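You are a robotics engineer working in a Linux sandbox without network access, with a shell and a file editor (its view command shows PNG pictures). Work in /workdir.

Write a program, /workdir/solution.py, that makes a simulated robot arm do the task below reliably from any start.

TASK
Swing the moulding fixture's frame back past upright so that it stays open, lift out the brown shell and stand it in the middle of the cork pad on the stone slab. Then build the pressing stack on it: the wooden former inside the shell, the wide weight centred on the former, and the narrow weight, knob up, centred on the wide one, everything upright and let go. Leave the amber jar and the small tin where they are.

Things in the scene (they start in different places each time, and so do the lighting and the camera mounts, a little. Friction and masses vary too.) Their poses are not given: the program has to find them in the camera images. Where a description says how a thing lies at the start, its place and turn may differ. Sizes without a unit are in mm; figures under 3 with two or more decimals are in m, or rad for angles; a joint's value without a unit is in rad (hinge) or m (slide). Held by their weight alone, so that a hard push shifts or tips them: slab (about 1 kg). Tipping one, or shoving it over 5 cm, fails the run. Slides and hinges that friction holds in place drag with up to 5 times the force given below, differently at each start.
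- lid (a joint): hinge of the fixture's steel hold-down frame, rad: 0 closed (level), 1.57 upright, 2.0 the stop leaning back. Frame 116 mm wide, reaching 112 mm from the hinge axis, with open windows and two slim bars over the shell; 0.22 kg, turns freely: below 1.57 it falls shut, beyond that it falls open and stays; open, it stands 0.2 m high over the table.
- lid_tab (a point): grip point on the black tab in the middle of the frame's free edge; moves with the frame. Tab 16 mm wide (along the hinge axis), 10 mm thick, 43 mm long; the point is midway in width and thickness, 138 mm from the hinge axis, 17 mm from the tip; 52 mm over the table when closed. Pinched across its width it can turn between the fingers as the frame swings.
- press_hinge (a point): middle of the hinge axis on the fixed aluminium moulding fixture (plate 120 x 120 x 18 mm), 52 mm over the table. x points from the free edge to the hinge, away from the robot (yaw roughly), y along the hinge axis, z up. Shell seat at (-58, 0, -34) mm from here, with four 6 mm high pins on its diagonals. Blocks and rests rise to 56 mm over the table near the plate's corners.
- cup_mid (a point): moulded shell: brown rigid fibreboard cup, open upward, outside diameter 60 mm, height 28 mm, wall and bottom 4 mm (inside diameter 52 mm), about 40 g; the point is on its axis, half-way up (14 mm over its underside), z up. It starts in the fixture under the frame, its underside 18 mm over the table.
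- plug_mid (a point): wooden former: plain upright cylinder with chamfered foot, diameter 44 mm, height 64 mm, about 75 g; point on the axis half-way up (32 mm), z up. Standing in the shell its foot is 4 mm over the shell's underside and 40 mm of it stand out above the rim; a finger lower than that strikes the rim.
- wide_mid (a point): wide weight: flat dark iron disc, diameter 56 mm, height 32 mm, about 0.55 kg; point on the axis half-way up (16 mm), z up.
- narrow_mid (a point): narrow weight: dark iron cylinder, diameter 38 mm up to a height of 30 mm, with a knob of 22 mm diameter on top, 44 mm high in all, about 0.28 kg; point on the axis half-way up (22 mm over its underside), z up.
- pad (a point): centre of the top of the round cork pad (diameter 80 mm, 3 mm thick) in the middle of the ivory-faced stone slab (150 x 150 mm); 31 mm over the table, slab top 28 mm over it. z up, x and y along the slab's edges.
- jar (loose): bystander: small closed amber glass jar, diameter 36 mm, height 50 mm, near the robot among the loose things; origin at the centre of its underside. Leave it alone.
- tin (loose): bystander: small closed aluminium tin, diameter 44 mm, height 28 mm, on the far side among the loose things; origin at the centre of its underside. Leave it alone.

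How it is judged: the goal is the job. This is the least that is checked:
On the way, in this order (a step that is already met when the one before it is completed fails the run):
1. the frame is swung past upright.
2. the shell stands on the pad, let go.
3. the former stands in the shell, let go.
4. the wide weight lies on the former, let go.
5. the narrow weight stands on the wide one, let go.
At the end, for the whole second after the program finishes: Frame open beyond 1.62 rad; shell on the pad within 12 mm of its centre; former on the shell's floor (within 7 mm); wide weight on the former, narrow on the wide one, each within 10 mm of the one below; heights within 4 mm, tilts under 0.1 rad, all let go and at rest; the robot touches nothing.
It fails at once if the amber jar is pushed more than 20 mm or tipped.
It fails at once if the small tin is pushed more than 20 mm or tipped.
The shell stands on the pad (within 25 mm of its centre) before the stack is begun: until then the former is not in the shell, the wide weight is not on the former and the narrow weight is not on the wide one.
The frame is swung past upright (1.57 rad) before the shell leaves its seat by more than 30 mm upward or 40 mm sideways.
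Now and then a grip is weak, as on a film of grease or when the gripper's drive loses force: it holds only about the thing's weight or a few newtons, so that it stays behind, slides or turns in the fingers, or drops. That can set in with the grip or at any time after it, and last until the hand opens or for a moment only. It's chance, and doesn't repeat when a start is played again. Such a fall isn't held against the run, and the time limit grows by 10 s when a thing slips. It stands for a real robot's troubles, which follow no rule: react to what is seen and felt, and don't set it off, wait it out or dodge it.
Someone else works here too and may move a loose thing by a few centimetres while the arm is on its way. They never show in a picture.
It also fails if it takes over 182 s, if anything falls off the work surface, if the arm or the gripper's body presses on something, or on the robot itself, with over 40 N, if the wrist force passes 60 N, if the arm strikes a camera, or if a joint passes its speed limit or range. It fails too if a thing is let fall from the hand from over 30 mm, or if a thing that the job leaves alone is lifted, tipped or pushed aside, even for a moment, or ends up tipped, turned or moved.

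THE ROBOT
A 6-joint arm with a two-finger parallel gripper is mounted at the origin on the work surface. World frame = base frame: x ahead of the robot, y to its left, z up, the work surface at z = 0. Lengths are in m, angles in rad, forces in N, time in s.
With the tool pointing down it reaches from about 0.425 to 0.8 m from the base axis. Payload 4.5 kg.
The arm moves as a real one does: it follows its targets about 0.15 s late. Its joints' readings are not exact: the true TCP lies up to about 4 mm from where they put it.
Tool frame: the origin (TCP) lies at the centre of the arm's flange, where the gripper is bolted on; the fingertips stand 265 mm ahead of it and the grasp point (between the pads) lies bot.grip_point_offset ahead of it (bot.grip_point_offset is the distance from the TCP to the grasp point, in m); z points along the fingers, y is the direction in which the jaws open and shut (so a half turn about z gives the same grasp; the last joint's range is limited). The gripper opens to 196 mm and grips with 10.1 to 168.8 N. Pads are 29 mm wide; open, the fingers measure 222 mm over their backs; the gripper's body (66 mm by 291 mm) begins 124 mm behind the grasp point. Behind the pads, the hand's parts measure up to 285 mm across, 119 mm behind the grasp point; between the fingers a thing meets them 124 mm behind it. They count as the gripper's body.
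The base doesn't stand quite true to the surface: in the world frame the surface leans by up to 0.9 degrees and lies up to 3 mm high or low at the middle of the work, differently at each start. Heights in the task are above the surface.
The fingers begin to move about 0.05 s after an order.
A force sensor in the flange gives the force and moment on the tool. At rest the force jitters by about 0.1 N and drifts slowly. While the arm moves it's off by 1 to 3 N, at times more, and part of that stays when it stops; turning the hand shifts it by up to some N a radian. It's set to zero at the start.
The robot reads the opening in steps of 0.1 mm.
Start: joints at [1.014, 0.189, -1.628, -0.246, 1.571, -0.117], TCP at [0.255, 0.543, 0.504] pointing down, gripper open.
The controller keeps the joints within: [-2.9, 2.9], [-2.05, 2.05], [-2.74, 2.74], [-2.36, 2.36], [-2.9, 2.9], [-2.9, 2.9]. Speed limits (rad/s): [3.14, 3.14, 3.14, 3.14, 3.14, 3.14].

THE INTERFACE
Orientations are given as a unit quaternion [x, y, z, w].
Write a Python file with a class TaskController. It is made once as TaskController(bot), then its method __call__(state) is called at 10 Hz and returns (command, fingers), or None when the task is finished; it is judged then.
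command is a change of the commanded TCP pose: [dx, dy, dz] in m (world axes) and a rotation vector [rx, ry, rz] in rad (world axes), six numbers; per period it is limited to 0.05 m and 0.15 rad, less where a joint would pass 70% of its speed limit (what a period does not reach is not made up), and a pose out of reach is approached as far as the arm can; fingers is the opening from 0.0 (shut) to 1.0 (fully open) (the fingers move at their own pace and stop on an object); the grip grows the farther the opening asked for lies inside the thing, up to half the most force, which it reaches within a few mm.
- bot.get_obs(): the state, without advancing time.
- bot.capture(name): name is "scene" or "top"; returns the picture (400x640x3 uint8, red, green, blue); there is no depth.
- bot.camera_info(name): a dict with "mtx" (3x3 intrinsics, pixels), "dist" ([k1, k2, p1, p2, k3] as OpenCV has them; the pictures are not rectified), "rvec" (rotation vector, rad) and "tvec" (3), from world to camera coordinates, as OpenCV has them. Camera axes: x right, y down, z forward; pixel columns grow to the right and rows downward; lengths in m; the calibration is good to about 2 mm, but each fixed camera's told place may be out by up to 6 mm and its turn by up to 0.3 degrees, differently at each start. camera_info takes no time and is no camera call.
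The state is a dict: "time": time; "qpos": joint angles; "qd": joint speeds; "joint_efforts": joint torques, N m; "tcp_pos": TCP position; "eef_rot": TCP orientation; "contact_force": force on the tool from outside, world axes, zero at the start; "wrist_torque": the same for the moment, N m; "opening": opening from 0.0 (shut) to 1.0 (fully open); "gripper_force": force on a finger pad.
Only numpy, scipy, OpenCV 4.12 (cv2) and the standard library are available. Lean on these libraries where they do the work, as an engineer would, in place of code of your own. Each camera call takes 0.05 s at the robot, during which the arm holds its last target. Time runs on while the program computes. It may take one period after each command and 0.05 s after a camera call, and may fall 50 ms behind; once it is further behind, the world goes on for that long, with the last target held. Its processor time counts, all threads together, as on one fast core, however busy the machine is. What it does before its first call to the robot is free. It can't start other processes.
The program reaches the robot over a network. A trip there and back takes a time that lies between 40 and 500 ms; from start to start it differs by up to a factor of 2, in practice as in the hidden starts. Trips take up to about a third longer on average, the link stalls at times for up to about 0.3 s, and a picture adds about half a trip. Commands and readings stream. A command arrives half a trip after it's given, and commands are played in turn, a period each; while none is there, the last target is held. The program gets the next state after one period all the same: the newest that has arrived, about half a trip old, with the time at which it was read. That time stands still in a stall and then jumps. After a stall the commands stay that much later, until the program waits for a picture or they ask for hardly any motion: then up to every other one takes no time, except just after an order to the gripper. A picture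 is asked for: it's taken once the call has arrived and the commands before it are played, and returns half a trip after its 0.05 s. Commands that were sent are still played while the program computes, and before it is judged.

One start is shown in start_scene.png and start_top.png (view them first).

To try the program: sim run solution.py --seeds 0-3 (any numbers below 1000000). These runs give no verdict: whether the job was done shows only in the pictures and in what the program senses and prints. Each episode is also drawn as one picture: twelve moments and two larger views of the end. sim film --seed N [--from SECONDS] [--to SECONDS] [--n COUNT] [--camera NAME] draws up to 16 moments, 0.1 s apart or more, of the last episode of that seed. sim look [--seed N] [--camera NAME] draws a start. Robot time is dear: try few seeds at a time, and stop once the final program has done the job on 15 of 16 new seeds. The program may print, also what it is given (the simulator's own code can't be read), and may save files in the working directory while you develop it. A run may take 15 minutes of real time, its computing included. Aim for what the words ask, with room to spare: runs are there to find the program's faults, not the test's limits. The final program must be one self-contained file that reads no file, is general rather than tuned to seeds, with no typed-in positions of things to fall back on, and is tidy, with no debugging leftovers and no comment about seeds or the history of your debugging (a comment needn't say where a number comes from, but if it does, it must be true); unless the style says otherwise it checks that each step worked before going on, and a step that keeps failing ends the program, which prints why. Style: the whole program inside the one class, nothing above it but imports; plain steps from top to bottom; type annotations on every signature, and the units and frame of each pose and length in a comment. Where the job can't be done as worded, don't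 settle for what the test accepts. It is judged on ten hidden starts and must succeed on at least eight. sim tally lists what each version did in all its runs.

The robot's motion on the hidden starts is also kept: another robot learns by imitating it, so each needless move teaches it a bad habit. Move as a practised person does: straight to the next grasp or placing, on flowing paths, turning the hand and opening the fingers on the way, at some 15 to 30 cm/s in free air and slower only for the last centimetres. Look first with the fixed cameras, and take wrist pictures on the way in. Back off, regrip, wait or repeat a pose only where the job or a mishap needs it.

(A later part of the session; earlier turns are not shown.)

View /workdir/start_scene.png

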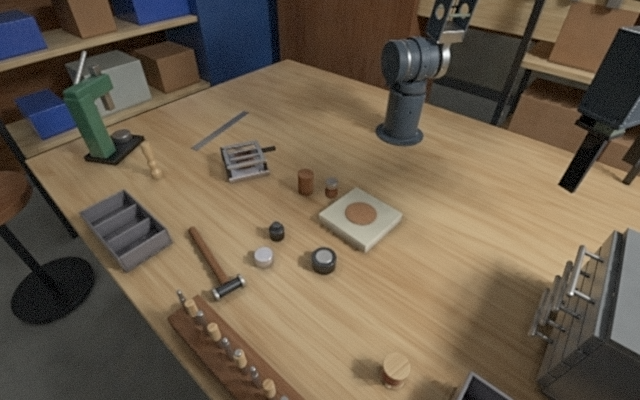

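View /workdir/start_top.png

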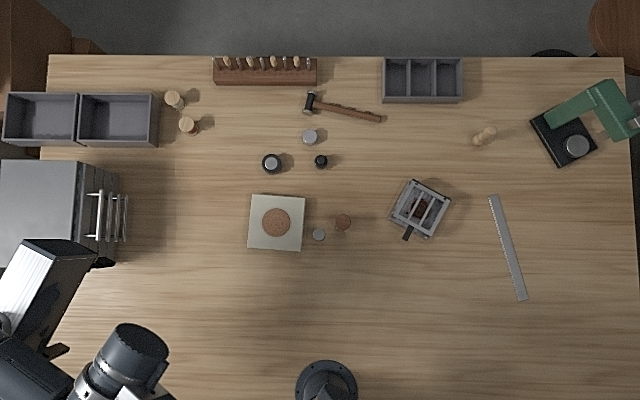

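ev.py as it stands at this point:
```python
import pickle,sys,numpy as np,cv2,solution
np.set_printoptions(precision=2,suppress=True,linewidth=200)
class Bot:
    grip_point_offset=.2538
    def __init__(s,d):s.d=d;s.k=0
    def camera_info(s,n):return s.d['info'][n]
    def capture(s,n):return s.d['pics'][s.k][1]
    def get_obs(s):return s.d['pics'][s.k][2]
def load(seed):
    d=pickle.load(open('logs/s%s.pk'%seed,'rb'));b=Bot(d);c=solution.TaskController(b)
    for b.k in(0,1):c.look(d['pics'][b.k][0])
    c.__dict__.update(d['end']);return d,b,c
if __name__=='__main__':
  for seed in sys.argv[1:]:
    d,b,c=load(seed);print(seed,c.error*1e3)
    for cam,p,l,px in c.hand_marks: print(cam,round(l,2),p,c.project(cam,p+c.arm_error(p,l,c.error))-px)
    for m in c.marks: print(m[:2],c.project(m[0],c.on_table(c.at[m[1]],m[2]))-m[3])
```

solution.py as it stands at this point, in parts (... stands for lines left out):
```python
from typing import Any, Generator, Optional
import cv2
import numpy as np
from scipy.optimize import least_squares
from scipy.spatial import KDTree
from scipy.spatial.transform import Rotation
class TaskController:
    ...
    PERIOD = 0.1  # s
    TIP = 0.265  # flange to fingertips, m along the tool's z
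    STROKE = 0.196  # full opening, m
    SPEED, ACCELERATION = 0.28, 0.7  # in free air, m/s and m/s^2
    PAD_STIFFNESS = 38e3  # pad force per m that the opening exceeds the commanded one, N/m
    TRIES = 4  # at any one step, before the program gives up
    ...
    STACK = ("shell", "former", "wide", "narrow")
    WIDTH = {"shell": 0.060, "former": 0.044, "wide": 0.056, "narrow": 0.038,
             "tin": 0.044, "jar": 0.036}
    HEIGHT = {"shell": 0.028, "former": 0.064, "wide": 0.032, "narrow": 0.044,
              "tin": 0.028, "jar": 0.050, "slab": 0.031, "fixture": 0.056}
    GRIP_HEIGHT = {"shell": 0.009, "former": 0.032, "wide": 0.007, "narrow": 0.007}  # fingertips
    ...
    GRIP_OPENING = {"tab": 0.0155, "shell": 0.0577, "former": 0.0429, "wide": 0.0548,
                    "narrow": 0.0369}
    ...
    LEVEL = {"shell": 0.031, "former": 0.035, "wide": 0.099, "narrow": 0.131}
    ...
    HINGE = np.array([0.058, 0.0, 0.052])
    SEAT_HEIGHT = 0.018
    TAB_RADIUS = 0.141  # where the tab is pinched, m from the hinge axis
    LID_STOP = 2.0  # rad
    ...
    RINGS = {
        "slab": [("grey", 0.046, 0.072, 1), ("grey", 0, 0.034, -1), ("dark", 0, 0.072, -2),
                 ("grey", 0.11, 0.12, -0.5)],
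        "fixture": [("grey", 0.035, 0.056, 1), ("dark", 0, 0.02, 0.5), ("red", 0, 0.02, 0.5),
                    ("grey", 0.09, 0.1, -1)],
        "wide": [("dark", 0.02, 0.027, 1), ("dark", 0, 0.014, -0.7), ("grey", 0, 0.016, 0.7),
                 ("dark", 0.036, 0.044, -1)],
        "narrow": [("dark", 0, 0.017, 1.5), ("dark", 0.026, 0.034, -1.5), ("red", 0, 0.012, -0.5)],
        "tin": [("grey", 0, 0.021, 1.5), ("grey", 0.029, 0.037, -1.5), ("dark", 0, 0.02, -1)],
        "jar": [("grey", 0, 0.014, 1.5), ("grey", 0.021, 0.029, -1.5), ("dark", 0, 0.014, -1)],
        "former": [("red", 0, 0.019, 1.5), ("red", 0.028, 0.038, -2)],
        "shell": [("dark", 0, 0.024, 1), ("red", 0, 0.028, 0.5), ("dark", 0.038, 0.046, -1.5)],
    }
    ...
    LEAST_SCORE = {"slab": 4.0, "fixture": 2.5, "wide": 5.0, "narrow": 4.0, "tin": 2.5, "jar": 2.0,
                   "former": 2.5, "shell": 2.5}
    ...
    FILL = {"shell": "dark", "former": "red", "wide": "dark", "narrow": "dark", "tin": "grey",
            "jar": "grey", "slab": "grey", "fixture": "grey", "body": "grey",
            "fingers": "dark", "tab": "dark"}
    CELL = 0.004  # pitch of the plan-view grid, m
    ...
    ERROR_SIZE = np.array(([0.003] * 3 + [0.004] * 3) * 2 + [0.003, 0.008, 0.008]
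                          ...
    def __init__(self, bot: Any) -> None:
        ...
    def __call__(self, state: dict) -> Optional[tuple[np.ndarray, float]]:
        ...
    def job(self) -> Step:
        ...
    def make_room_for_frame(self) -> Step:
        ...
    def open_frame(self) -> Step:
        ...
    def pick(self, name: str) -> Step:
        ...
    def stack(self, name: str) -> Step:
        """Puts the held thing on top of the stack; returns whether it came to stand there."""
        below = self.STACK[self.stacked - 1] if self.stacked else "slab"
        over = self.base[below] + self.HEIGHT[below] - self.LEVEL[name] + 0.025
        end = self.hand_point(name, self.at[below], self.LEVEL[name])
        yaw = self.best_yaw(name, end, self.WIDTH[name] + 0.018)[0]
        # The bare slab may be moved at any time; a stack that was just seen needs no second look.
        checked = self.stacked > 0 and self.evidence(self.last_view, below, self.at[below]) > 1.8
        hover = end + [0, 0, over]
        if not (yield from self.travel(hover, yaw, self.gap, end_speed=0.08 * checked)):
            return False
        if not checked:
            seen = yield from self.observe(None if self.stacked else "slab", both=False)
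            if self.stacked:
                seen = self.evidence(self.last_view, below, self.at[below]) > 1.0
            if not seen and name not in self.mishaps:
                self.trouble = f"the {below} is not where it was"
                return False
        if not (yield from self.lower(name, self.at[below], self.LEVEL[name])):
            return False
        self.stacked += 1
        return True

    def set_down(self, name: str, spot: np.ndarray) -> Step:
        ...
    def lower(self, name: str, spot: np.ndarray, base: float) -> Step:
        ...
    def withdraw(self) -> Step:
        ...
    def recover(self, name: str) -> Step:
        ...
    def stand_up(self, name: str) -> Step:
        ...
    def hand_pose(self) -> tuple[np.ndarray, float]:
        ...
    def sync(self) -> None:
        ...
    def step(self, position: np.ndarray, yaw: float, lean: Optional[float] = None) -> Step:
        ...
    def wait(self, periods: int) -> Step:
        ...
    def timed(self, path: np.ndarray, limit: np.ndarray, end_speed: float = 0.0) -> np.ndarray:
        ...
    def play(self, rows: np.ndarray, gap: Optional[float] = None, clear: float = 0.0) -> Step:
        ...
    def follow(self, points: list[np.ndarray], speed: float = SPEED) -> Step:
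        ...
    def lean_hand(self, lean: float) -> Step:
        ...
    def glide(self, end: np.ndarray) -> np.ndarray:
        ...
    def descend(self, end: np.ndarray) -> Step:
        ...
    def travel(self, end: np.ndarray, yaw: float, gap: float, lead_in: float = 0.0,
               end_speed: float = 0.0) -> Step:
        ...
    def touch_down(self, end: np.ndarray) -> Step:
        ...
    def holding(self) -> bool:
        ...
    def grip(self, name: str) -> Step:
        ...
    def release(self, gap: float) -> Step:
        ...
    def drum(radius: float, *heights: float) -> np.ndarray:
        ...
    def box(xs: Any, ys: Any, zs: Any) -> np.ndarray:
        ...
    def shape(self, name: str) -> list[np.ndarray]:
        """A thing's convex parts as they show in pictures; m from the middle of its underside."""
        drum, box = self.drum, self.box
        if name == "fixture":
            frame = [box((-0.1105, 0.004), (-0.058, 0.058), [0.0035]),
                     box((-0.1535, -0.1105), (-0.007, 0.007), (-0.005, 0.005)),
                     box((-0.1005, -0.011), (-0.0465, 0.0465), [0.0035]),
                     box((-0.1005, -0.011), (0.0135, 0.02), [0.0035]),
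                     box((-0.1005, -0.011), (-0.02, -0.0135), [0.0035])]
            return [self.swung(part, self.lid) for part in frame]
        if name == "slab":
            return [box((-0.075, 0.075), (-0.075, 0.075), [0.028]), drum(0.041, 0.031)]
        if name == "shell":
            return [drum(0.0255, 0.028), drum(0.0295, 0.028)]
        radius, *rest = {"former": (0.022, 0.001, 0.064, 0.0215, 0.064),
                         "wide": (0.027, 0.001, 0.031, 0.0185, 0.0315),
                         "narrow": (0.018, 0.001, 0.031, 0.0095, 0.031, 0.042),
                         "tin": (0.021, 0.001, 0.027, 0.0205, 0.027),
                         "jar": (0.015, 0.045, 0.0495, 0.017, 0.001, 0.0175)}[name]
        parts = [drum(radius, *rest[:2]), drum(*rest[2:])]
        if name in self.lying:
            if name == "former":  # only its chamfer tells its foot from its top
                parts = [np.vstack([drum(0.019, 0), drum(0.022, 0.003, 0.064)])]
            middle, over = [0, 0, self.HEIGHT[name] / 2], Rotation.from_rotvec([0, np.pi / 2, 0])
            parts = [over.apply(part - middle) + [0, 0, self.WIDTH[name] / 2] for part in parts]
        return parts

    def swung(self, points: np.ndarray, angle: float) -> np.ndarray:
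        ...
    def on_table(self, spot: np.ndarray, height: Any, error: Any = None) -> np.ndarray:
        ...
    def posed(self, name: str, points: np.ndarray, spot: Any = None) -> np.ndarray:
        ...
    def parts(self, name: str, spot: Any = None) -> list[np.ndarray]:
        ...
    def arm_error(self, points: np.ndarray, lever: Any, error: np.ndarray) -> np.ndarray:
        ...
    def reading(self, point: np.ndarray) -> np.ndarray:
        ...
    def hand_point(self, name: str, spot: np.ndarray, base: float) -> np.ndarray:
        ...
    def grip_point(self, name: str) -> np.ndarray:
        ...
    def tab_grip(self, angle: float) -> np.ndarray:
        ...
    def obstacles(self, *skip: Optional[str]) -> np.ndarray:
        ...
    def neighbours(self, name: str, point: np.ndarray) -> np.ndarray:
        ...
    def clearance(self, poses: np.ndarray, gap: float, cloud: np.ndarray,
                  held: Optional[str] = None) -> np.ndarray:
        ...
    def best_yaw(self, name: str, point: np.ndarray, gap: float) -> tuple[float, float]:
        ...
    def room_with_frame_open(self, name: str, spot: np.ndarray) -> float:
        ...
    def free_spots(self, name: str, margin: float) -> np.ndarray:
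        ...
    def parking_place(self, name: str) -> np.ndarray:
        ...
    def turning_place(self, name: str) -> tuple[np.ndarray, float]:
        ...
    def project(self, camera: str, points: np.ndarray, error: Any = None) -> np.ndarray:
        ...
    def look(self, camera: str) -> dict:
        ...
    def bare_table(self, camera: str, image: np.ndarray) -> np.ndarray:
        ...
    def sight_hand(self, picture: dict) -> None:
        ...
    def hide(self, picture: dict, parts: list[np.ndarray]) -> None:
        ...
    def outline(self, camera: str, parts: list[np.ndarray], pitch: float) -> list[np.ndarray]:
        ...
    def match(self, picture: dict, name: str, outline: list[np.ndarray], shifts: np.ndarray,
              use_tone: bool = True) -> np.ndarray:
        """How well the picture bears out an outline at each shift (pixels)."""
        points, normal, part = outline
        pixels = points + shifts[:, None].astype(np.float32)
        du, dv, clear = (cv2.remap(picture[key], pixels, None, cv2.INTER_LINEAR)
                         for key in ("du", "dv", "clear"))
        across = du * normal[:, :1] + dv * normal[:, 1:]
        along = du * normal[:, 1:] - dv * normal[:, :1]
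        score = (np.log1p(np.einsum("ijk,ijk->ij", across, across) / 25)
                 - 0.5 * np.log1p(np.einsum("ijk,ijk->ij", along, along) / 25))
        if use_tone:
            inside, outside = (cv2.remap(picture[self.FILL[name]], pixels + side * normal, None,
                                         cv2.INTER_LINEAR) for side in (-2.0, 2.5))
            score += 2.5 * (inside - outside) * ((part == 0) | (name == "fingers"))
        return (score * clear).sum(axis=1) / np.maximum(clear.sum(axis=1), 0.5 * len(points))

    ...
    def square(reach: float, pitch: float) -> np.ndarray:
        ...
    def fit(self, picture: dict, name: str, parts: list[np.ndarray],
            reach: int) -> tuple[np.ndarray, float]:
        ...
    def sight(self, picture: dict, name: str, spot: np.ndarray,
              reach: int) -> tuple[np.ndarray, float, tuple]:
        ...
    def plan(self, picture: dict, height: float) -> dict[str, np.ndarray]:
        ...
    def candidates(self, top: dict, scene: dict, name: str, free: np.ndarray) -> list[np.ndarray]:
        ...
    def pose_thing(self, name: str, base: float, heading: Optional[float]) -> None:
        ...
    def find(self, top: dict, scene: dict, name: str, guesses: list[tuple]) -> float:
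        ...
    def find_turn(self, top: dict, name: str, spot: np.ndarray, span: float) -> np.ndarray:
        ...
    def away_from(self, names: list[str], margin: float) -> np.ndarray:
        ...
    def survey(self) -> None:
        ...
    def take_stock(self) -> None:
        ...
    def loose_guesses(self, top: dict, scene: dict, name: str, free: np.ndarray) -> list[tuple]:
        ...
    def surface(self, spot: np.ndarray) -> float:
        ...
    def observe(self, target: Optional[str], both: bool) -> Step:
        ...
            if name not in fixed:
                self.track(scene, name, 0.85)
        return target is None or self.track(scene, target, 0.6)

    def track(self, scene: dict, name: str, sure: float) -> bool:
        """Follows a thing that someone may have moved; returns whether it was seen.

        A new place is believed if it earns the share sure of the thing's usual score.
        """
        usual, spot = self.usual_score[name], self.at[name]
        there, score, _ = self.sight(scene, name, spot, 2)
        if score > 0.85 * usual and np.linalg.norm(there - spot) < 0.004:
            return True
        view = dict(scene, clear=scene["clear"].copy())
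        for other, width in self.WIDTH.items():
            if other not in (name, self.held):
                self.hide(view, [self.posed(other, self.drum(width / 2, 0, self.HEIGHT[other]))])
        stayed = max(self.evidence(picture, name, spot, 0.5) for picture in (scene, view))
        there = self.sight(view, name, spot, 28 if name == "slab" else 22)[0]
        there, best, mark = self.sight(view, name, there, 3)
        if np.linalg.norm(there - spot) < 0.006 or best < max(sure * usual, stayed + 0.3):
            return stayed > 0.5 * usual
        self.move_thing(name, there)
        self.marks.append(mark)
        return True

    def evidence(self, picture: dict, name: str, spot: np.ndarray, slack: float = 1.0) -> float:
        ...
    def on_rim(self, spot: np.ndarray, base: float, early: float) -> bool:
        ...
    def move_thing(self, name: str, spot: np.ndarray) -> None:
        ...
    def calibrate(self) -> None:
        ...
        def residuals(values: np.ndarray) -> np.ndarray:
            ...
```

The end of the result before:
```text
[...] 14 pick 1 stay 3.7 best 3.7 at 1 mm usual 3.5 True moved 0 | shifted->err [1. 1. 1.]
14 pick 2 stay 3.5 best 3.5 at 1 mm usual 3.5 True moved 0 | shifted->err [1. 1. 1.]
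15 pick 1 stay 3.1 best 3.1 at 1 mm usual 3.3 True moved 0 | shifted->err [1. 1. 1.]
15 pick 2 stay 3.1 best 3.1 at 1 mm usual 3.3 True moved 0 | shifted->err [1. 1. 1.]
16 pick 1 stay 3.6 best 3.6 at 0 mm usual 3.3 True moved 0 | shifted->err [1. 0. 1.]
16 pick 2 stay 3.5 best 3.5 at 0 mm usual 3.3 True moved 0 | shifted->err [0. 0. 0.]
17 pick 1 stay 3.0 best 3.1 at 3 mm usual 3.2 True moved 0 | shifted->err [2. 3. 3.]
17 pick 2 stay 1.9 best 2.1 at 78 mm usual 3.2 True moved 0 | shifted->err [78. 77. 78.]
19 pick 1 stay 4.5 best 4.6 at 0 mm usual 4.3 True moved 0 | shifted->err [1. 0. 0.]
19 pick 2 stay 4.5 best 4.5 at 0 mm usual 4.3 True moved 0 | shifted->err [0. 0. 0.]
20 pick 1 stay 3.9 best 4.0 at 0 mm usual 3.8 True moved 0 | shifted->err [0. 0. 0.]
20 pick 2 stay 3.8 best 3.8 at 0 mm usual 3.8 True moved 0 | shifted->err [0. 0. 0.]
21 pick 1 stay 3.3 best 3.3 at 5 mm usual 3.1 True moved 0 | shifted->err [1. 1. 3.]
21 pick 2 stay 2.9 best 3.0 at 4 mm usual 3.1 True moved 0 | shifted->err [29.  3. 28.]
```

```bash
cd /workdir && cat > ev13.py <<'E'
from ev import *
import copy
rng=np.random.default_rng(0)
for seed in sys.argv[1:]:
    d,b,c=load(seed)
    ks=[k for k,p in enumerate(d['pics']) if p[4]['held']=='shell' and p[0]=='scene']
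    if not ks: continue
    b.k=ks[0];cam,im,st,i,snap=d['pics'][b.k]
    c.__dict__.update(copy.deepcopy(snap));c.state=st;p=c.look(cam);c.calibrate();c.track(p,'slab',.6)
    keep=copy.deepcopy((c.at,c.marks));a=c.at['slab'].copy();res=[]
    for _ in range(14):
        c.at,c.marks=copy.deepcopy(keep);t=rng.uniform(0,6.28);o=rng.uniform(.012,.04)*np.array([np.cos(t),np.sin(t)])
        c.at['slab']=a+o;ok=c.track(p,'slab',.6);res.append(np.linalg.norm(c.at['slab']-a)*1e3*(1 if ok else -1))
    print(seed,'%.1f/%.1f'%(c.evidence(p,'slab',a),c.usual_score['slab']),np.round(res).astype(int))
E
python3 ev13.py 109 1 2 3 7 8 9 10 11 12 13 14 15 16 17 18 19 20 21 22 23 24 25
```

```text
109 3.5/3.1 [0 0 0 0 0 0 0 0 1 1 0 0 0 1]
1 2.9/3.1 [ 2  2 18  2  2 18  2  2  2 18 18  2 18 18]
2 2.9/3.3 [ 0 13  0  1  1  1  1  0  0  0  0  0  0  0]
3 3.3/3.6 [0 0 0 0 0 0 0 0 0 0 0 0 0 0]
7 3.8/4.0 [0 0 1 0 1 1 1 1 1 0 1 1 1 1]
8 2.9/3.1 [0 0 0 0 0 0 0 0 0 0 0 0 0 0]
9 3.8/3.8 [ 0  0  0  0 33  0  0  1  0  0  0  0  0  0]
10 2.5/2.9 [3 2 3 3 3 2 4 3 2 3 4 2 4 3]
11 2.7/3.0 [ 2  2  2  2  2 31 35  2 31  2  2  2 32  2]
12 3.2/3.6 [ 1  1  1 11  1  1  1  1  1 10  1  9  1  1]
13 3.3/3.7 [0 0 0 0 0 0 0 0 0 0 0 0 0 0]
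14 3.3/3.5 [1 1 1 1 1 1 1 1 1 1 1 1 1 1]
15 2.8/3.3 [2 2 2 2 2 2 2 2 1 2 2 2 2 2]
16 3.2/3.3 [ 0  0  0  0 16  0 16  0 17  0  0  0  0  0]
17 2.8/3.2 [3 3 3 3 3 3 3 3 3 3 3 3 3 3]
18 3.4/3.6 [0 0 0 0 0 0 0 0 0 0 0 0 0 0]
19 4.1/4.3 [1 1 1 1 1 1 1 1 1 1 1 1 1 1]
20 3.6/3.8 [0 0 0 0 1 0 0 0 1 0 1 0 0 0]
21 2.9/3.1 [ 4 29  4  4  4  4  4  4  4  4  4  4  4 29]
22 3.9/3.7 [1 0 1 0 0 1 0 0 1 1 0 0 0 1]
23 2.6/2.9 [ 3 29 29  3 29 29 22 20 28 29  2 29  3 29]
24 2.8/3.5 [0 0 0 0 0 0 0 0 0 0 0 0 0 0]
25 1.8/2.3 [ 4 33 22 31  4  4  4  4  4  4 25  4  4  4]
```

```bash
cd /workdir && cat > ev14.py <<'E'
from ev import *
import copy
rng=np.random.default_rng(0);T=[]
for seed in sys.argv[1:]:
    d,b,c=load(seed)
    ks=[k for k,p in enumerate(d['pics']) if p[4]['held']=='shell' and p[0]=='scene']
    b.k=ks[0];cam,im,st,i,snap=d['pics'][b.k]
    c.__dict__.update(copy.deepcopy(snap));c.state=st;p=c.look(cam);c.calibrate();c.track(p,'slab',.6)
    keep=copy.deepcopy((c.at,c.marks));a=c.at['slab'].copy();bad=a
    for _ in range(20):
        c.at,c.marks=copy.deepcopy(keep);t=rng.uniform(0,6.28);o=rng.uniform(.012,.04)*np.array([np.cos(t),np.sin(t)])
        c.at['slab']=a+o;ok=c.track(p,'slab',.6)
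        if np.linalg.norm(c.at['slab']-a)>.008: bad=c.at['slab'].copy();print(seed,o*1e3,(bad-a)*1e3,c.evidence(p,'slab',bad),c.evidence(p,'slab',a))
    u=c.project(cam,c.on_table(a,.03));M=np.float32([[3,0,190-3*u[0]],[0,3,150-3*u[1]]])
    z=cv2.warpAffine(im,M,(380,300),flags=2);g=cv2.warpAffine((p['grey']*p['clear']*200+55*p['clear']).astype(np.uint8),M,(380,300),flags=1)
    for s,col in((a,(0,255,0)),(bad,(255,0,0))):
      for q in c.outline(cam,c.parts('slab',s),3)[0]@M[:,:2].T+M[:,2]:cv2.circle(z,(int(q[0]),int(q[1])),1,col,-1)
    T+=[z,np.dstack([g]*3)]
T+=[T[0]*0]*(-len(T)%4)
cv2.imwrite('z.png',np.vstack([np.hstack(T[i:i+4]) for i in range(0,len(T),4)])[...,::-1])
E
python3 ev14.py 1 11 12 16 21 23 25 9
```

View /workdir/z.png

```text
1 [12.05  3.17] [17.83 -0.95] 2.9917817 2.866657
1 [  8.06 -10.13] [17.63 -0.96] 2.9907143 2.866657
1 [ 17.67 -20.63] [17.82 -0.91] 2.9917555 2.866657
1 [-7.3  22.69] [17.52 -1.05] 2.98831 2.866657
1 [15.24  2.74] [15.24  2.74] 2.6884353 2.866657
1 [39.45 -0.82] [18.18 -0.91] 2.9872513 2.866657
1 [21.29 24.16] [18.2  -0.95] 2.9875557 2.866657
1 [20.13 -8.93] [17.95 -0.9 ] 2.9903367 2.866657
11 [ 4.23 29.14] [ 4.23 29.14] 2.7374797 2.730062
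11 [30.51 17.78] [ 7.89 30.34] 2.7655318 2.730062
11 [23.78 15.24] [ 8.24 30.69] 2.773196 2.730062
11 [11.99 36.46] [11.99 36.46] 2.7497983 2.730062
12 [  1.2 -25.9] [ 9.14 -1.01] 3.035544 3.220999
12 [-33.44  -6.17] [10.63 -0.21] 3.0777638 3.220999
12 [ -9.29 -36.95] [11.82  0.14] 3.0877526 3.220999
12 [ 12.03 -35.9 ] [ 9.26 -0.85] 3.0385814 3.220999
12 [  1.25 -26.33] [ 9.05 -0.92] 3.0392354 3.220999
16 [14.24 14.15] [15.97  3.13] 2.8891861 3.2003028
16 [33.76  9.36] [16.    3.26] 2.8935995 3.2003028
16 [26.66 14.35] [16.08  3.15] 2.8885255 3.2003028
21 [ 9.21 25.09] [ 9.21 25.09] 2.8784957 2.9213634
21 [27.81 -3.26] [ 6.98 28.73] 2.8962572 2.9213634
21 [33.61  1.35] [ 6.85 28.7 ] 2.8985817 2.9213634
21 [28.24 -3.97] [ 6.79 28.82] 2.8989038 2.9213634
23 [-7.3  15.63] [ 5.55 27.96] 2.8213916 2.5753906
23 [ -8.2  -15.42] [ 5.57 27.84] 2.8224235 2.5753906
23 [13.62 -3.32] [ 5.64 28.55] 2.8194273 2.5753906
23 [10.11 20.51] [ 5.17 28.45] 2.8246355 2.5753906
23 [29.84 12.44] [ 5.54 28.3 ] 2.8197002 2.5753906
23 [19.65 12.08] [ 5.35 28.55] 2.823807 2.5753906
23 [ 17.62 -18.05] [ 5.56 27.98] 2.8217418 2.5753906
23 [ 28.48 -17.54] [ 5.72 28.22] 2.8215706 2.5753906
23 [13.39 -7.94] [ 5.78 28.17] 2.8237062 2.5753906
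23 [12.5   6.23] [ 5.38 28.18] 2.822172 2.5753906
23 [ 20.15 -21.89] [ 5.39 27.84] 2.8190713 2.5753906
23 [-16.57   0.38] [ 5.55 27.97] 2.821704 2.5753906
23 [23.55 15.51] [ 5.4  28.14] 2.8213916 2.5753906
23 [11.29 32.74] [11.29 32.74] 2.781179 2.5753906
25 [-21.17 -31.06] [ 9.32 17.01] 1.651475 1.8149072
25 [-23.73   2.2 ] [11.84 16.08] 1.7000906 1.8149072
25 [ -8.88 -32.92] [14.07 18.2 ] 1.7554877 1.8149072
25 [ -1.35 -35.83] [13.83 17.12] 1.7509516 1.8149072
25 [20.38 24.28] [20.38 24.28] 1.7647749 1.8149072
9 [-14.19 -32.07] [-32.47  -8.56] 2.7125835 3.7897816
9 [-31.9 -14.7] [-32.77  -8.65] 2.714664 3.7897816
```

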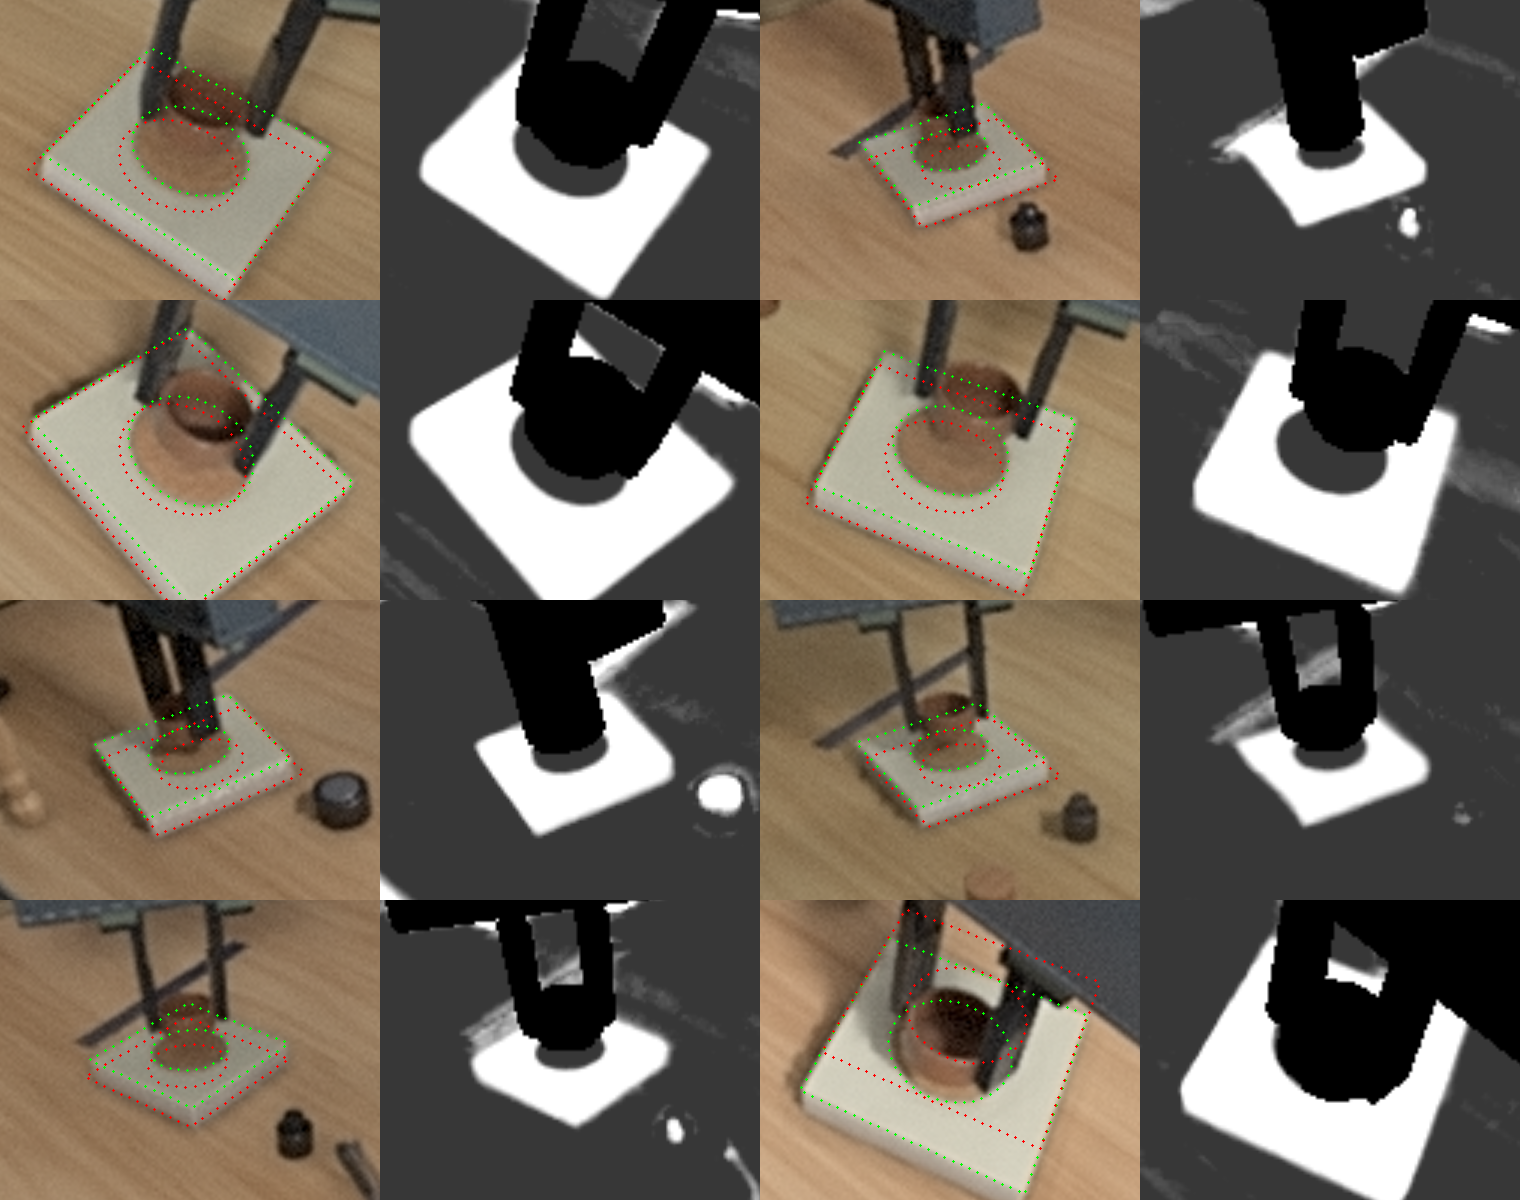

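```bash
cd /workdir && cat off.py off2.py; cat > ev15.py <<'E'
from ev import *
import copy
zs=np.arange(0,.016,.002)
for seed in sys.argv[1:]:
    d,b,c=load(seed)
    snap=d['pics'][2][4];c.__dict__.update(copy.deepcopy(snap));b.k=1;p=c.look('scene')
    if 'slab' not in c.at: continue
    sc=[]
    for z in zs:
        o=c.outline('scene',[c.posed('slab',c.box((-.075,.075),(-.075,.075),(z,.028)))],1.5)
        sc.append(c.match(p,'slab',o,c.square(.5,.25),False).max())
    print(seed,zs[np.argmax(sc)],np.array(sc))
E
python3 ev15.py 109 1 2 3 8 9 10 11 12 13 16 21 23 25
```

```text
from ld import *
import time,solution
np.set_printoptions(precision=2,suppress=True,linewidth=200)
class Bot:
    grip_point_offset=.2538
    def __init__(s,d):s.d=d
    def camera_info(s,n):return s.d[n+'_info']
    def capture(s,n):return s.d[n][0]
    def get_obs(s):return s.d['st']
A=pickle.load(open('data/A.pkl','rb'));Rs=[]
for k,d in enumerate(D):
    c=solution.TaskController(Bot(d));t=time.process_time();c.survey();t=time.process_time()-t
    r=np.array([c.project(m[0],c.on_table(c.at[m[1]],m[2]))-m[3] for m in c.marks]);Rs.append(r)
    print(k,'%.2f'%t,np.array([np.linalg.norm(c.at[n]-A[k][n][1][:2])*1e3 for n in('slab','wide','narrow','former','tin','jar')]).round(0),'%.3f'%(c.turn['fixture']-A[k]['fixture'][2]),np.abs(r).max(1).round(1),c.error[12:15]*1e3)
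print(np.mean(Rs,0).T,np.std(Rs,0).T,sep='\n')
exec(open('off.py').read().split('A=pickle')[0])
T=[];S={}
for k,d in enumerate(D):
    c=solution.TaskController(Bot(d));o=c.find
    def f(top,scene,name,g):
        o(top,scene,name,g);S.setdefault(name,[]).append((c.sight(top,name,c.at[name],1)[1],c.usual_score[name]))
    c.find=f;c.survey();c.goal,c.yaw=c.hand_pose();c.yaw=c.turn['fixture']
    rooms=[c.room_with_frame_open(n,c.at[n])*1e3 for n in c.STACK[1:]]
    print(k,np.round(rooms),len(c.clutter),[c.free_spot(n)-c.at[n] for n,r in zip(c.STACK[1:],rooms) if r<10])
    im=d['top'][0].copy()
    for u in c.project('top',c.clutter):im[int(u[1]+.5),int(u[0]+.5)]=(255,0,255)
    c.lid=2.
    for n in c.STACK[1:]:
        p=c.grip_point(n);g=c.WIDTH[n]+.026;y=c.best_yaw(n,p,g)[0];M=solution.Rotation.from_rotvec([0,0,y])
        for s in(1,-1):cv2.polylines(im,[cv2.convexHull(np.round(c.project('top',p+M.apply(c.box((-.0145,.0145),(s*g/2,s*g/2+s*.014),[.02])))).astype(np.int32))],True,(0,255,0))
    T.append(im[90:290,160:480])
for n,v in S.items():print(n,np.min(v,0),np.min(np.sum(v,1)).round(1))
T+=[T[0]*0]*4
cv2.imwrite('z.png',np.vstack([np.hstack(T[i*6:i*6+6]) for i in range(6)])[...,::-1])
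109 0.014 [2.   1.98 1.95 1.92 1.93 1.99 2.06 2.11]
1 0.004 [2.23 2.42 2.52 2.51 2.44 2.31 2.13 2.  ]
2 0.006 [1.71 1.88 1.97 2.   1.99 1.91 1.82 1.77]
3 0.014 [2.23 2.16 2.09 2.11 2.16 2.2  2.24 2.26]
8 0.006 [1.64 1.73 1.81 1.82 1.79 1.72 1.66 1.65]
9 0.01 [2.63 2.6  2.58 2.66 2.7  2.72 2.7  2.66]
10 0.004 [1.78 1.84 1.85 1.81 1.73 1.59 1.53 1.46]
11 0.002 [2.02 2.08 2.07 2.04 1.98 1.89 1.81 1.74]
12 0.006 [2.83 3.   3.09 3.14 3.13 3.09 3.02 2.93]
13 0.014 [2.19 2.23 2.25 2.25 2.22 2.27 2.4  2.51]
16 0.004 [2.54 2.67 2.69 2.65 2.55 2.41 2.27 2.18]
21 0.006 [2.06 2.29 2.39 2.39 2.31 2.21 2.18 2.21]
23 0.006 [1.76 1.91 1.97 1.98 1.97 1.92 1.84 1.79]
25 0.01 [1.3  1.38 1.49 1.55 1.56 1.56 1.51 1.43]
```

```bash
cd /workdir && python3 off.py > off_before.txt; tail -8 off_before.txt; cp solution.py v12.py; python3 - <<'E'
exec(open('ed.py').read())
rep('''            return [box((-0.075, 0.075), (-0.075, 0.075), [0.028]), drum(0.041, 0.031)]
''','''            edges = (-0.075, 0.075)
            return [box(edges, edges, (0.006, 0.028)), drum(0.041, 0.031),
                    box(edges, edges, [0.028])]
''')
rep('''            score += 2.5 * (inside - outside) * ((part == 0) | (name == "fingers"))
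''','''            # Part 0 shows the tone; so does the second finger, while the cork pad lacks it.
            second = {"fingers": 1, "slab": -1}.get(name, 0)
            score += 2.5 * (inside - outside) * ((part == 0) + second * (part == 1))
''')
rep('''28 if name == "slab" else 22''','''36 if name == "slab" else 22''')
save()
E
python3 off.py > off_after.txt; tail -8 off_after.txt; paste <(cut -c1-40 off_before.txt) <(cut -c1-40 off_after.txt) | head -32;  python3 ev13.py 109 1 2 3 7 8 9 10 11 12 13 14 15 16 17 18 19 20 21 22 23 24 25
```

```text
28 0.71 [2. 3. 3. 1. 2. 3.] 0.003 [0.1 0.1 0.1 0.1 0.1 0.1 0.1 0.2 0.4 0.2 0.1 0.1 0.1 0.1] [-0.02  2.54  5.75]
29 0.69 [5. 5. 4. 5. 6. 5.] 0.000 [0.2 0.2 0.2 0.2 0.1 0.1 0.1 0.1 0.2 0.2 0.3 0.5 0.2 0.1] [ -0.52  -1.85 -12.89]
30 0.53 [4. 4. 3. 4. 7. 4.] -0.007 [0.1 0.1 0.  0.  0.  0.1 0.1 0.2 0.3 0.2 0.2 0.3 0.2 0.1] [-0.63  5.19 -4.8 ]
31 0.54 [6. 7. 7. 6. 9. 7.] -0.001 [0.3 0.2 0.2 0.2 0.1 0.1 0.2 0.2 0.1 0.1 0.1 0.1 0.1 0.1] [1.31 3.39 4.1 ]
[[-0.07  0.   -0.07 -0.08  0.02 -0.    0.11  0.03  0.04  0.07  0.08  0.05 -0.12 -0.06]
 [-0.07 -0.11  0.07  0.03  0.02  0.03  0.07  0.18 -0.12 -0.05  0.02  0.11  0.   -0.16]]
[[0.12 0.09 0.14 0.73 0.1  0.08 0.09 0.09 0.14 0.09 0.16 0.18 0.17 0.14]
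 [0.09 0.14 0.15 0.73 0.09 0.13 0.09 0.15 0.15 0.17 0.14 0.21 0.15 0.32]]
28 1.12 [3. 3. 3. 1. 2. 3.] 0.003 [0.1 0.1 0.1 0.1 0.1 0.1 0.1 0.2 0.4 0.2 0.1 0.1 0.1 0.1] [-0.03  2.64  5.71]
29 1.22 [4. 4. 4. 4. 6. 5.] 0.000 [0.1 0.1 0.1 0.1 0.  0.  0.  0.  0.3 0.2 0.2 0.6 0.1 0.1] [ -0.55  -3.01 -13.49]
30 1.17 [4. 4. 3. 4. 6. 4.] -0.007 [0.1 0.1 0.1 0.1 0.  0.  0.2 0.3 0.2 0.3 0.2 0.3 0.2 0.2] [-0.95  1.37 -4.13]
31 1.18 [6. 7. 7. 6. 9. 7.] -0.001 [0.2 0.2 0.2 0.2 0.1 0.1 0.1 0.1 0.1 0.1 0.1 0.1 0.1 0.1] [1.34 2.97 4.7 ]
[[-0.06 -0.04 -0.07 -0.08  0.03  0.01  0.12  0.05  0.03  0.07  0.06  0.04 -0.12 -0.05]
 [-0.01 -0.07  0.08  0.08  0.    0.02  0.05  0.18 -0.14 -0.07  0.02  0.09 -0.01 -0.16]]
[[0.1  0.08 0.13 0.75 0.09 0.07 0.09 0.08 0.14 0.09 0.14 0.17 0.19 0.16]
 [0.09 0.11 0.15 0.77 0.08 0.12 0.09 0.15 0.15 0.17 0.13 0.21 0.14 0.3 ]]
0 0.76 [ 7.  7.  8.  7. 10.  6.] 0.003 [	0 0.83 [ 7.  7.  8.  7. 10.  6.] 0.003 [
1 0.75 [5. 6. 7. 5. 5. 6.] 0.010 [0.  0.	1 0.61 [5. 6. 7. 5. 5. 7.] 0.010 [0.  0.
2 0.73 [4. 4. 6. 6. 4. 4.] 0.001 [0.2 0.	2 0.69 [4. 4. 6. 6. 4. 3.] 0.001 [0.2 0.
3 0.74 [3. 4. 2. 4. 3. 3.] 0.001 [0.2 0.	3 0.74 [3. 4. 2. 4. 3. 3.] 0.001 [0.2 0.
4 0.76 [3. 2. 2. 3. 1. 2.] 0.003 [0.2 0.	4 0.72 [3. 1. 3. 2. 2. 2.] 0.003 [0.1 0.
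5 0.74 [6. 6. 5. 5. 7. 5.] 0.003 [0.3 0.	5 0.71 [5. 5. 5. 5. 7. 4.] 0.003 [0.1 0.
6 0.74 [  4.   3.   2. 120.   5.   5.] 0	6 0.78 [  3.   3.   2. 120.   5.   5.] 0
7 0.75 [2. 1. 4. 2. 1. 3.] 0.002 [0.2 0.	7 0.79 [2. 1. 4. 2. 1. 3.] 0.002 [0.1 0.
8 0.74 [3. 2. 2. 2. 4. 1.] 0.006 [0.1 0.	8 0.84 [2. 2. 2. 1. 3. 1.] 0.006 [0.1 0.
9 0.75 [3. 4. 6. 4. 4. 4.] 0.002 [0.2 0.	9 0.82 [3. 4. 6. 4. 4. 4.] 0.002 [0.2 0.
10 0.76 [5. 5. 4. 3. 3. 4.] 0.000 [0.1 0	10 0.83 [5. 5. 3. 3. 3. 4.] 0.000 [0.1 0
11 0.75 [4. 3. 3. 4. 3. 4.] -0.002 [0.1 	11 0.82 [4. 4. 3. 4. 3. 4.] -0.002 [0.  
12 0.73 [0. 2. 3. 1. 1. 2.] 0.004 [0.1 0	12 0.81 [0. 2. 3. 2. 1. 2.] 0.004 [0.1 0
13 0.75 [4. 5. 6. 4. 5. 3.] 0.007 [0.2 0	13 0.83 [4. 5. 7. 5. 6. 3.] 0.007 [0.1 0
14 0.75 [2. 3. 3. 2. 3. 4.] -0.003 [0.3 	14 0.82 [2. 3. 3. 2. 3. 4.] -0.003 [0.2 
15 0.74 [2. 2. 3. 1. 4. 3.] 0.000 [0.2 0	15 0.82 [3. 2. 4. 2. 4. 4.] 0.000 [0.2 0
16 0.73 [6. 4. 4. 4. 4. 4.] 0.000 [0.1 0	16 0.82 [6. 4. 4. 4. 4. 4.] 0.000 [0.1 0
17 0.76 [8. 7. 6. 6. 7. 7.] 0.004 [0.  0	17 0.84 [8. 7. 5. 6. 7. 7.] 0.004 [0.  0
18 0.75 [2. 2. 3. 3. 0. 1.] 0.001 [0.1 0	18 0.81 [2. 1. 3. 3. 1. 1.] 0.001 [0.1 0
19 0.74 [2. 3. 3. 3. 3. 3.] -0.001 [0.2 	19 0.79 [3. 3. 3. 4. 3. 4.] -0.001 [0.2 
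20 0.73 [1. 2. 1. 3. 1. 2.] -0.002 [0.2 	20 0.80 [1. 2. 1. 3. 1. 1.] -0.002 [0.2 
21 0.74 [5. 5. 5. 6. 7. 6.] 0.002 [0.1 0	21 0.68 [5. 5. 5. 6. 7. 7.] 0.002 [0.2 0
22 0.74 [4. 4. 4. 5. 5. 3.] 0.003 [0.1 0	22 0.60 [4. 4. 4. 5. 5. 3.] 0.003 [0.2 0
23 0.74 [4. 5. 5. 5. 6. 5.] 0.000 [0.2 0	23 0.74 [5. 5. 5. 5. 6. 5.] 0.000 [0.1 0
24 0.73 [5. 5. 5. 4. 6. 4.] -0.004 [0.1 	24 0.58 [5. 5. 4. 3. 6. 4.] -0.004 [0.1 
25 0.73 [1. 2. 0. 3. 3. 2.] 0.006 [0.1 0	25 0.59 [2. 3. 1. 4. 3. 3.] 0.006 [0.1 0
26 0.75 [7. 6. 6. 8. 6. 7.] 0.003 [0.  0	26 0.87 [6. 6. 6. 8. 6. 7.] 0.003 [0.  0
27 0.73 [3. 2. 4. 4. 4. 5.] -0.003 [0.2 	27 1.18 [3. 2. 5. 4. 4. 4.] -0.003 [0.2 
28 0.71 [2. 3. 3. 1. 2. 3.] 0.003 [0.1 0	28 1.12 [3. 3. 3. 1. 2. 3.] 0.003 [0.1 0
29 0.69 [5. 5. 4. 5. 6. 5.] 0.000 [0.2 0	29 1.22 [4. 4. 4. 4. 6. 5.] 0.000 [0.1 0
30 0.53 [4. 4. 3. 4. 7. 4.] -0.007 [0.1 	30 1.17 [4. 4. 3. 4. 6. 4.] -0.007 [0.1 
31 0.54 [6. 7. 7. 6. 9. 7.] -0.001 [0.3 	31 1.18 [6. 7. 7. 6. 9. 7.] -0.001 [0.2 
109 3.1/3.1 [1 1 1 1 1 1 1 1 1 1 1 1 1 1]
1 3.5/3.1 [1 1 1 1 1 1 1 1 1 1 1 1 1 1]
2 3.2/3.3 [1 0 0 0 0 0 0 0 0 0 0 0 1 0]
3 3.2/3.6 [1 1 1 1 1 1 1 1 1 1 1 1 1 1]
7 3.3/4.0 [1 1 1 1 1 1 1 1 1 1 1 1 1 1]
8 3.1/3.1 [0 0 0 0 0 0 0 0 0 0 0 0 0 0]
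9 3.9/3.8 [0 0 0 0 1 0 0 0 0 0 0 0 0 0]
10 2.9/2.9 [2 2 2 2 2 2 2 2 2 2 2 2 2 2]
11 3.1/3.0 [0 1 0 1 1 1 1 1 1 1 0 1 1 1]
12 3.9/3.6 [0 0 0 0 0 0 0 0 0 0 0 0 0 0]
13 3.2/3.7 [0 0 0 0 0 0 0 0 0 0 0 0 0 0]
14 3.5/3.5 [1 1 0 0 0 0 0 0 0 0 0 0 0 1]
15 3.3/3.3 [1 2 1 1 1 1 1 1 1 1 1 1 1 2]
16 3.8/3.3 [0 0 0 0 0 0 0 0 0 0 0 0 0 0]
17 2.7/3.2 [2 2 2 2 2 2 2 2 2 2 3 2 2 2]
18 4.0/3.6 [0 0 0 0 0 0 0 0 0 0 0 0 0 0]
19 3.4/4.3 [1 1 1 1 1 1 1 1 1 1 1 1 1 1]
20 3.7/3.8 [0 0 0 0 0 0 0 0 0 0 1 0 0 0]
21 3.4/3.1 [2 2 2 2 2 2 2 2 2 2 2 2 2 2]
22 3.4/3.7 [1 0 1 0 1 1 1 1 1 1 1 1 1 1]
23 3.0/2.9 [1 1 1 1 1 1 1 1 1 1 1 1 1 1]
24 2.6/3.5 [0 0 0 0 0 0 0 0 0 0 0 0 0 0]
25 2.7/2.3 [2 2 2 2 2 2 2 2 2 3 2 2 2 2]
```

```bash
cd /workdir && cat > ev16.py <<'E'
from ev import *
import copy,time
rng=np.random.default_rng(1)
for seed in sys.argv[1:]:
    d,b,c=load(seed)
    s0=[p[4] for p in d['pics'] if 'former' in p[4]['at']][0];c.__dict__.update(copy.deepcopy(s0));b.k=1;p=c.look('scene');usual=c.sight(p,'slab',c.at['slab'],2)[1]
    out=[]
    for k,(cam,im,st,i,snap) in enumerate(d['pics']):
        if cam!='scene' or k<2 or snap['stacked']==4: continue
        w=d['log'][min(i,len(d['log'])-1)][4]
        if 'recover' in w or 'frame' in w: continue
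        b.k=k
        c.__dict__.update(copy.deepcopy(snap));c.state=st;c.usual_score['slab']=usual
        p=c.look(cam);c.calibrate()
        tgt=c.STACK[c.stacked]
        for name in (['slab'] if c.stacked or c.held else [])+([tgt] if not c.held and tgt!='shell' else []):
            if name=='slab' and not c.stacked: c.track(p,name,.6)
            keep=copy.deepcopy((c.at,c.marks));a=c.at[name].copy()
            ev=c.evidence(p,name,a)/c.usual_score[name];ok=c.track(p,name,.6);mv=np.linalg.norm(c.at[name]-a)*1e3;res=[]
            for _ in range(5):
                c.at,c.marks=copy.deepcopy(keep);t=rng.uniform(0,6.28);o=rng.uniform(.015,.036)*np.array([np.cos(t),np.sin(t)])
                for x in((name,)+c.STACK[:c.stacked] if name=='slab' else (name,)):c.at[x]=c.at[x]+o
                t0=time.process_time();k2=c.track(p,name,.6);t0=time.process_time()-t0;res.append(np.linalg.norm(c.at[name]-a)*1e3*(1 if k2 else -1))
            c.at,c.marks=keep
            bad=np.abs(res).max()>5 or mv>0 or not ok
            out.append('%s%s%d:%.2f'%(name[:2],'H' if c.held else 'P',c.stacked,ev)+(' **%s mv%.0f %s'%(ok,mv,np.round(res)) if bad else ''))
    print(seed,'usual %.1f t%.2f'%(usual,t0),' '.join(out))
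E
python3 ev16.py 109 1 3 8 9 10 11 12 13 14 15 16 17 19 20 21 2>&1
```

```text
109 usual 3.5 t0.02 slH0:0.88 slP1:0.98 foP1:0.94 slH1:0.93 slP2:0.89 wiP2:0.97 slP2:0.89 wiP2:0.95 slP2:0.89 wiP2:1.04 slH2:0.90 slP3:0.81 naP3:0.96 slP3:0.81 naP3:0.94
1 usual 3.7 t0.24 slH0:0.93 slP1:0.93 foP1:1.17 slH1:0.94 slP2:0.85 wiP2:0.95 slH2:0.87 slP3:0.86 naP3:0.98 slH3:0.84
3 usual 3.6 t0.23 slH0:0.88 slP1:0.96 foP1:1.10 slH1:0.96 slP2:0.87 wiP2:0.95 slH2:0.91 slP3:0.84 naP3:0.99 slH3:0.83
8 usual 3.2 t0.19 slH0:0.97 slP1:0.90 foP1:1.13 slH1:0.92 slP2:0.81 wiP2:1.02 slH2:0.84 slP3:0.83 naP3:0.97 slH3:0.87
9 usual 4.1 t0.25 slH0:0.94 slP1:1.02 foP1:1.02 slH1:0.98 slP2:0.89 wiP2:0.97 slH2:0.94 slP3:0.87 naP3:0.96 slH3:0.86
10 usual 3.2 t0.20 slH0:0.91 slP1:0.90 foP1:0.90 slH1:0.88 slP2:0.80 wiP2:1.00 slH2:0.81 slP3:0.84 naP3:0.99 slH3:0.83
11 usual 3.3 t0.18 slH0:0.96 slP1:0.87 foP1:0.99 slH1:0.91 slP2:0.00 **False mv0 [-31. -33. -33. -21. -36.] wiP2:0.94 slH2:0.83 slP3:0.80 naP3:0.94 slH3:0.84
12 usual 4.3 t0.23 slH0:0.91 slP1:0.98 foP1:0.98 slH1:0.95 slP2:0.89 wiP2:0.96 slH2:0.93 slP3:0.83 naP3:0.98 slH3:0.86
13 usual 3.9 t0.23 slH0:0.83 slP1:1.00 foP1:0.89 slH1:0.93 slP2:0.90 wiP2:0.98 slH2:0.91 slP3:0.81 naP3:0.97 slP3:0.81 naP3:0.98 slH3:0.84
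14 usual 3.7 t0.03 slH0:0.93 slP1:0.97 foP1:0.90 slP2:0.88 wiP2:0.98
15 usual 3.6 t0.02 slH0:0.91 slP1:0.88 foP1:1.00 slP2:0.83 wiP2:0.99
16 usual 3.9 t0.03 slH0:0.98 slP1:0.97 foP1:0.97 slP2:0.88 wiP2:0.98
17 usual 3.0 t0.02 slH0:0.92 slP1:0.90 foP1:1.12 slP2:0.46 **True mv77 [76. 77. 76. 77. 76.] wiP2:1.08
19 usual 3.8 t0.02 slH0:0.89 slP1:0.97 foP1:1.31 slP2:0.88 wiP2:1.01
20 usual 4.0 t0.02 slH0:0.91 slP1:0.97 foP1:0.92 slP2:0.86 wiP2:1.22
21 usual 3.5 t0.02 slH0:0.96 slP1:0.90 foP1:1.10 slP2:0.79 wiP2:0.96
```

```bash
cd /workdir && python3 - <<'E'
exec(open('ed.py').read())
between('''        checked = self.stacked > 0 and self.evidence(self.last_view''','''        if not (yield from self.lower(name, self.at[below]''','''        support, slab = (self.evidence(self.last_view, thing, self.at[thing])
                         for thing in (below, "slab"))
        checked = self.stacked > 0 and support > 1.4 and slab > 0.75 * self.usual_score["slab"]
        hover = end + [0, 0, over]
        if not (yield from self.travel(hover, yaw, self.gap, end_speed=0.08 * checked)):
            return False
        seen = checked or (yield from self.observe("slab", both=False))
        if not seen and name not in self.mishaps:
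            self.trouble = "the slab is not where it was"
            return False
''')
rep('''        if np.linalg.norm(there - spot) < 0.006 or best < max(sure * usual, stayed + 0.3):
            return stayed > 0.5 * usual
        self.move_thing(name, there)
''','''        plausible = 0.006 < np.linalg.norm(there - spot) < 0.065
        if not plausible or best < max(sure * usual, stayed + 0.3):
            return stayed > 0.5 * usual
        for rider in self.STACK[:self.stacked] if name == "slab" else ():
            self.move_thing(rider, self.at[rider] + there - spot)
        self.move_thing(name, there)
''')
rep('''        A new place is believed if it earns the share sure of the thing's usual score.
''','''        A new place is believed if it is a few cm off and earns the share sure of the usual score.
''')
save()
E
grep -n "last_view" solution.py; awk 'length>100' solution.py; sed -n '/def stack/,/def set_down/p' solution.py; python3 ev16.py 17 11 109;  python3 - <<'E'
exec(open('/workdir/off.py').read().split('A=pickle')[0])
S=[]
for d in D:
    c=solution.TaskController(Bot(d));o=c.find
    def f(top,scene,name,g):
        r=o(top,scene,name,g)
        if name=='slab':S.append((r,c.usual_score[name]))
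        return r
    c.find=f;c.survey()
print(np.min(S,0),np.max(S,0))
E
```

```text
106:        self.last_view: dict = {}  # the latest picture from the side
198:        support, slab = (self.evidence(self.last_view, thing, self.at[thing])
962:        scene = self.last_view = self.look("scene")
    def stack(self, name: str) -> Step:
        """Puts the held thing on top of the stack; returns whether it came to stand there."""
        below = self.STACK[self.stacked - 1] if self.stacked else "slab"
        over = self.base[below] + self.HEIGHT[below] - self.LEVEL[name] + 0.025
        end = self.hand_point(name, self.at[below], self.LEVEL[name])
        yaw = self.best_yaw(name, end, self.WIDTH[name] + 0.018)[0]
        # The bare slab may be moved at any time; a stack that was just seen needs no second look.
        support, slab = (self.evidence(self.last_view, thing, self.at[thing])
                         for thing in (below, "slab"))
        checked = self.stacked > 0 and support > 1.4 and slab > 0.75 * self.usual_score["slab"]
        hover = end + [0, 0, over]
        if not (yield from self.travel(hover, yaw, self.gap, end_speed=0.08 * checked)):
            return False
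        seen = checked or (yield from self.observe("slab", both=False))
        if not seen and name not in self.mishaps:
            self.trouble = "the slab is not where it was"
            return False
        if not (yield from self.lower(name, self.at[below], self.LEVEL[name])):
            return False
        self.stacked += 1
        return True

    def set_down(self, name: str, spot: np.ndarray) -> Step:
17 usual 3.0 t0.03 slH0:0.92 slP1:0.90 foP1:1.12 slP2:0.46 **False mv0 [-17. -31. -34. -26. -16.] wiP2:1.08
11 usual 3.3 t0.17 slH0:0.96 slP1:0.87 foP1:0.99 slH1:0.91 slP2:0.00 **False mv0 [-19. -15. -24. -28. -30.] wiP2:0.94 slH2:0.83 slP3:0.80 naP3:0.94 slH3:0.84
109 usual 3.5 t0.02 slH0:0.88 slP1:0.98 foP1:0.94 slH1:0.93 slP2:0.89 wiP2:0.97 slP2:0.89 wiP2:0.95 slP2:0.89 wiP2:1.04 slH2:0.90 slP3:0.81 naP3:0.96 slP3:0.81 naP3:0.94
[6.98 2.74] [9.53 4.29]
```

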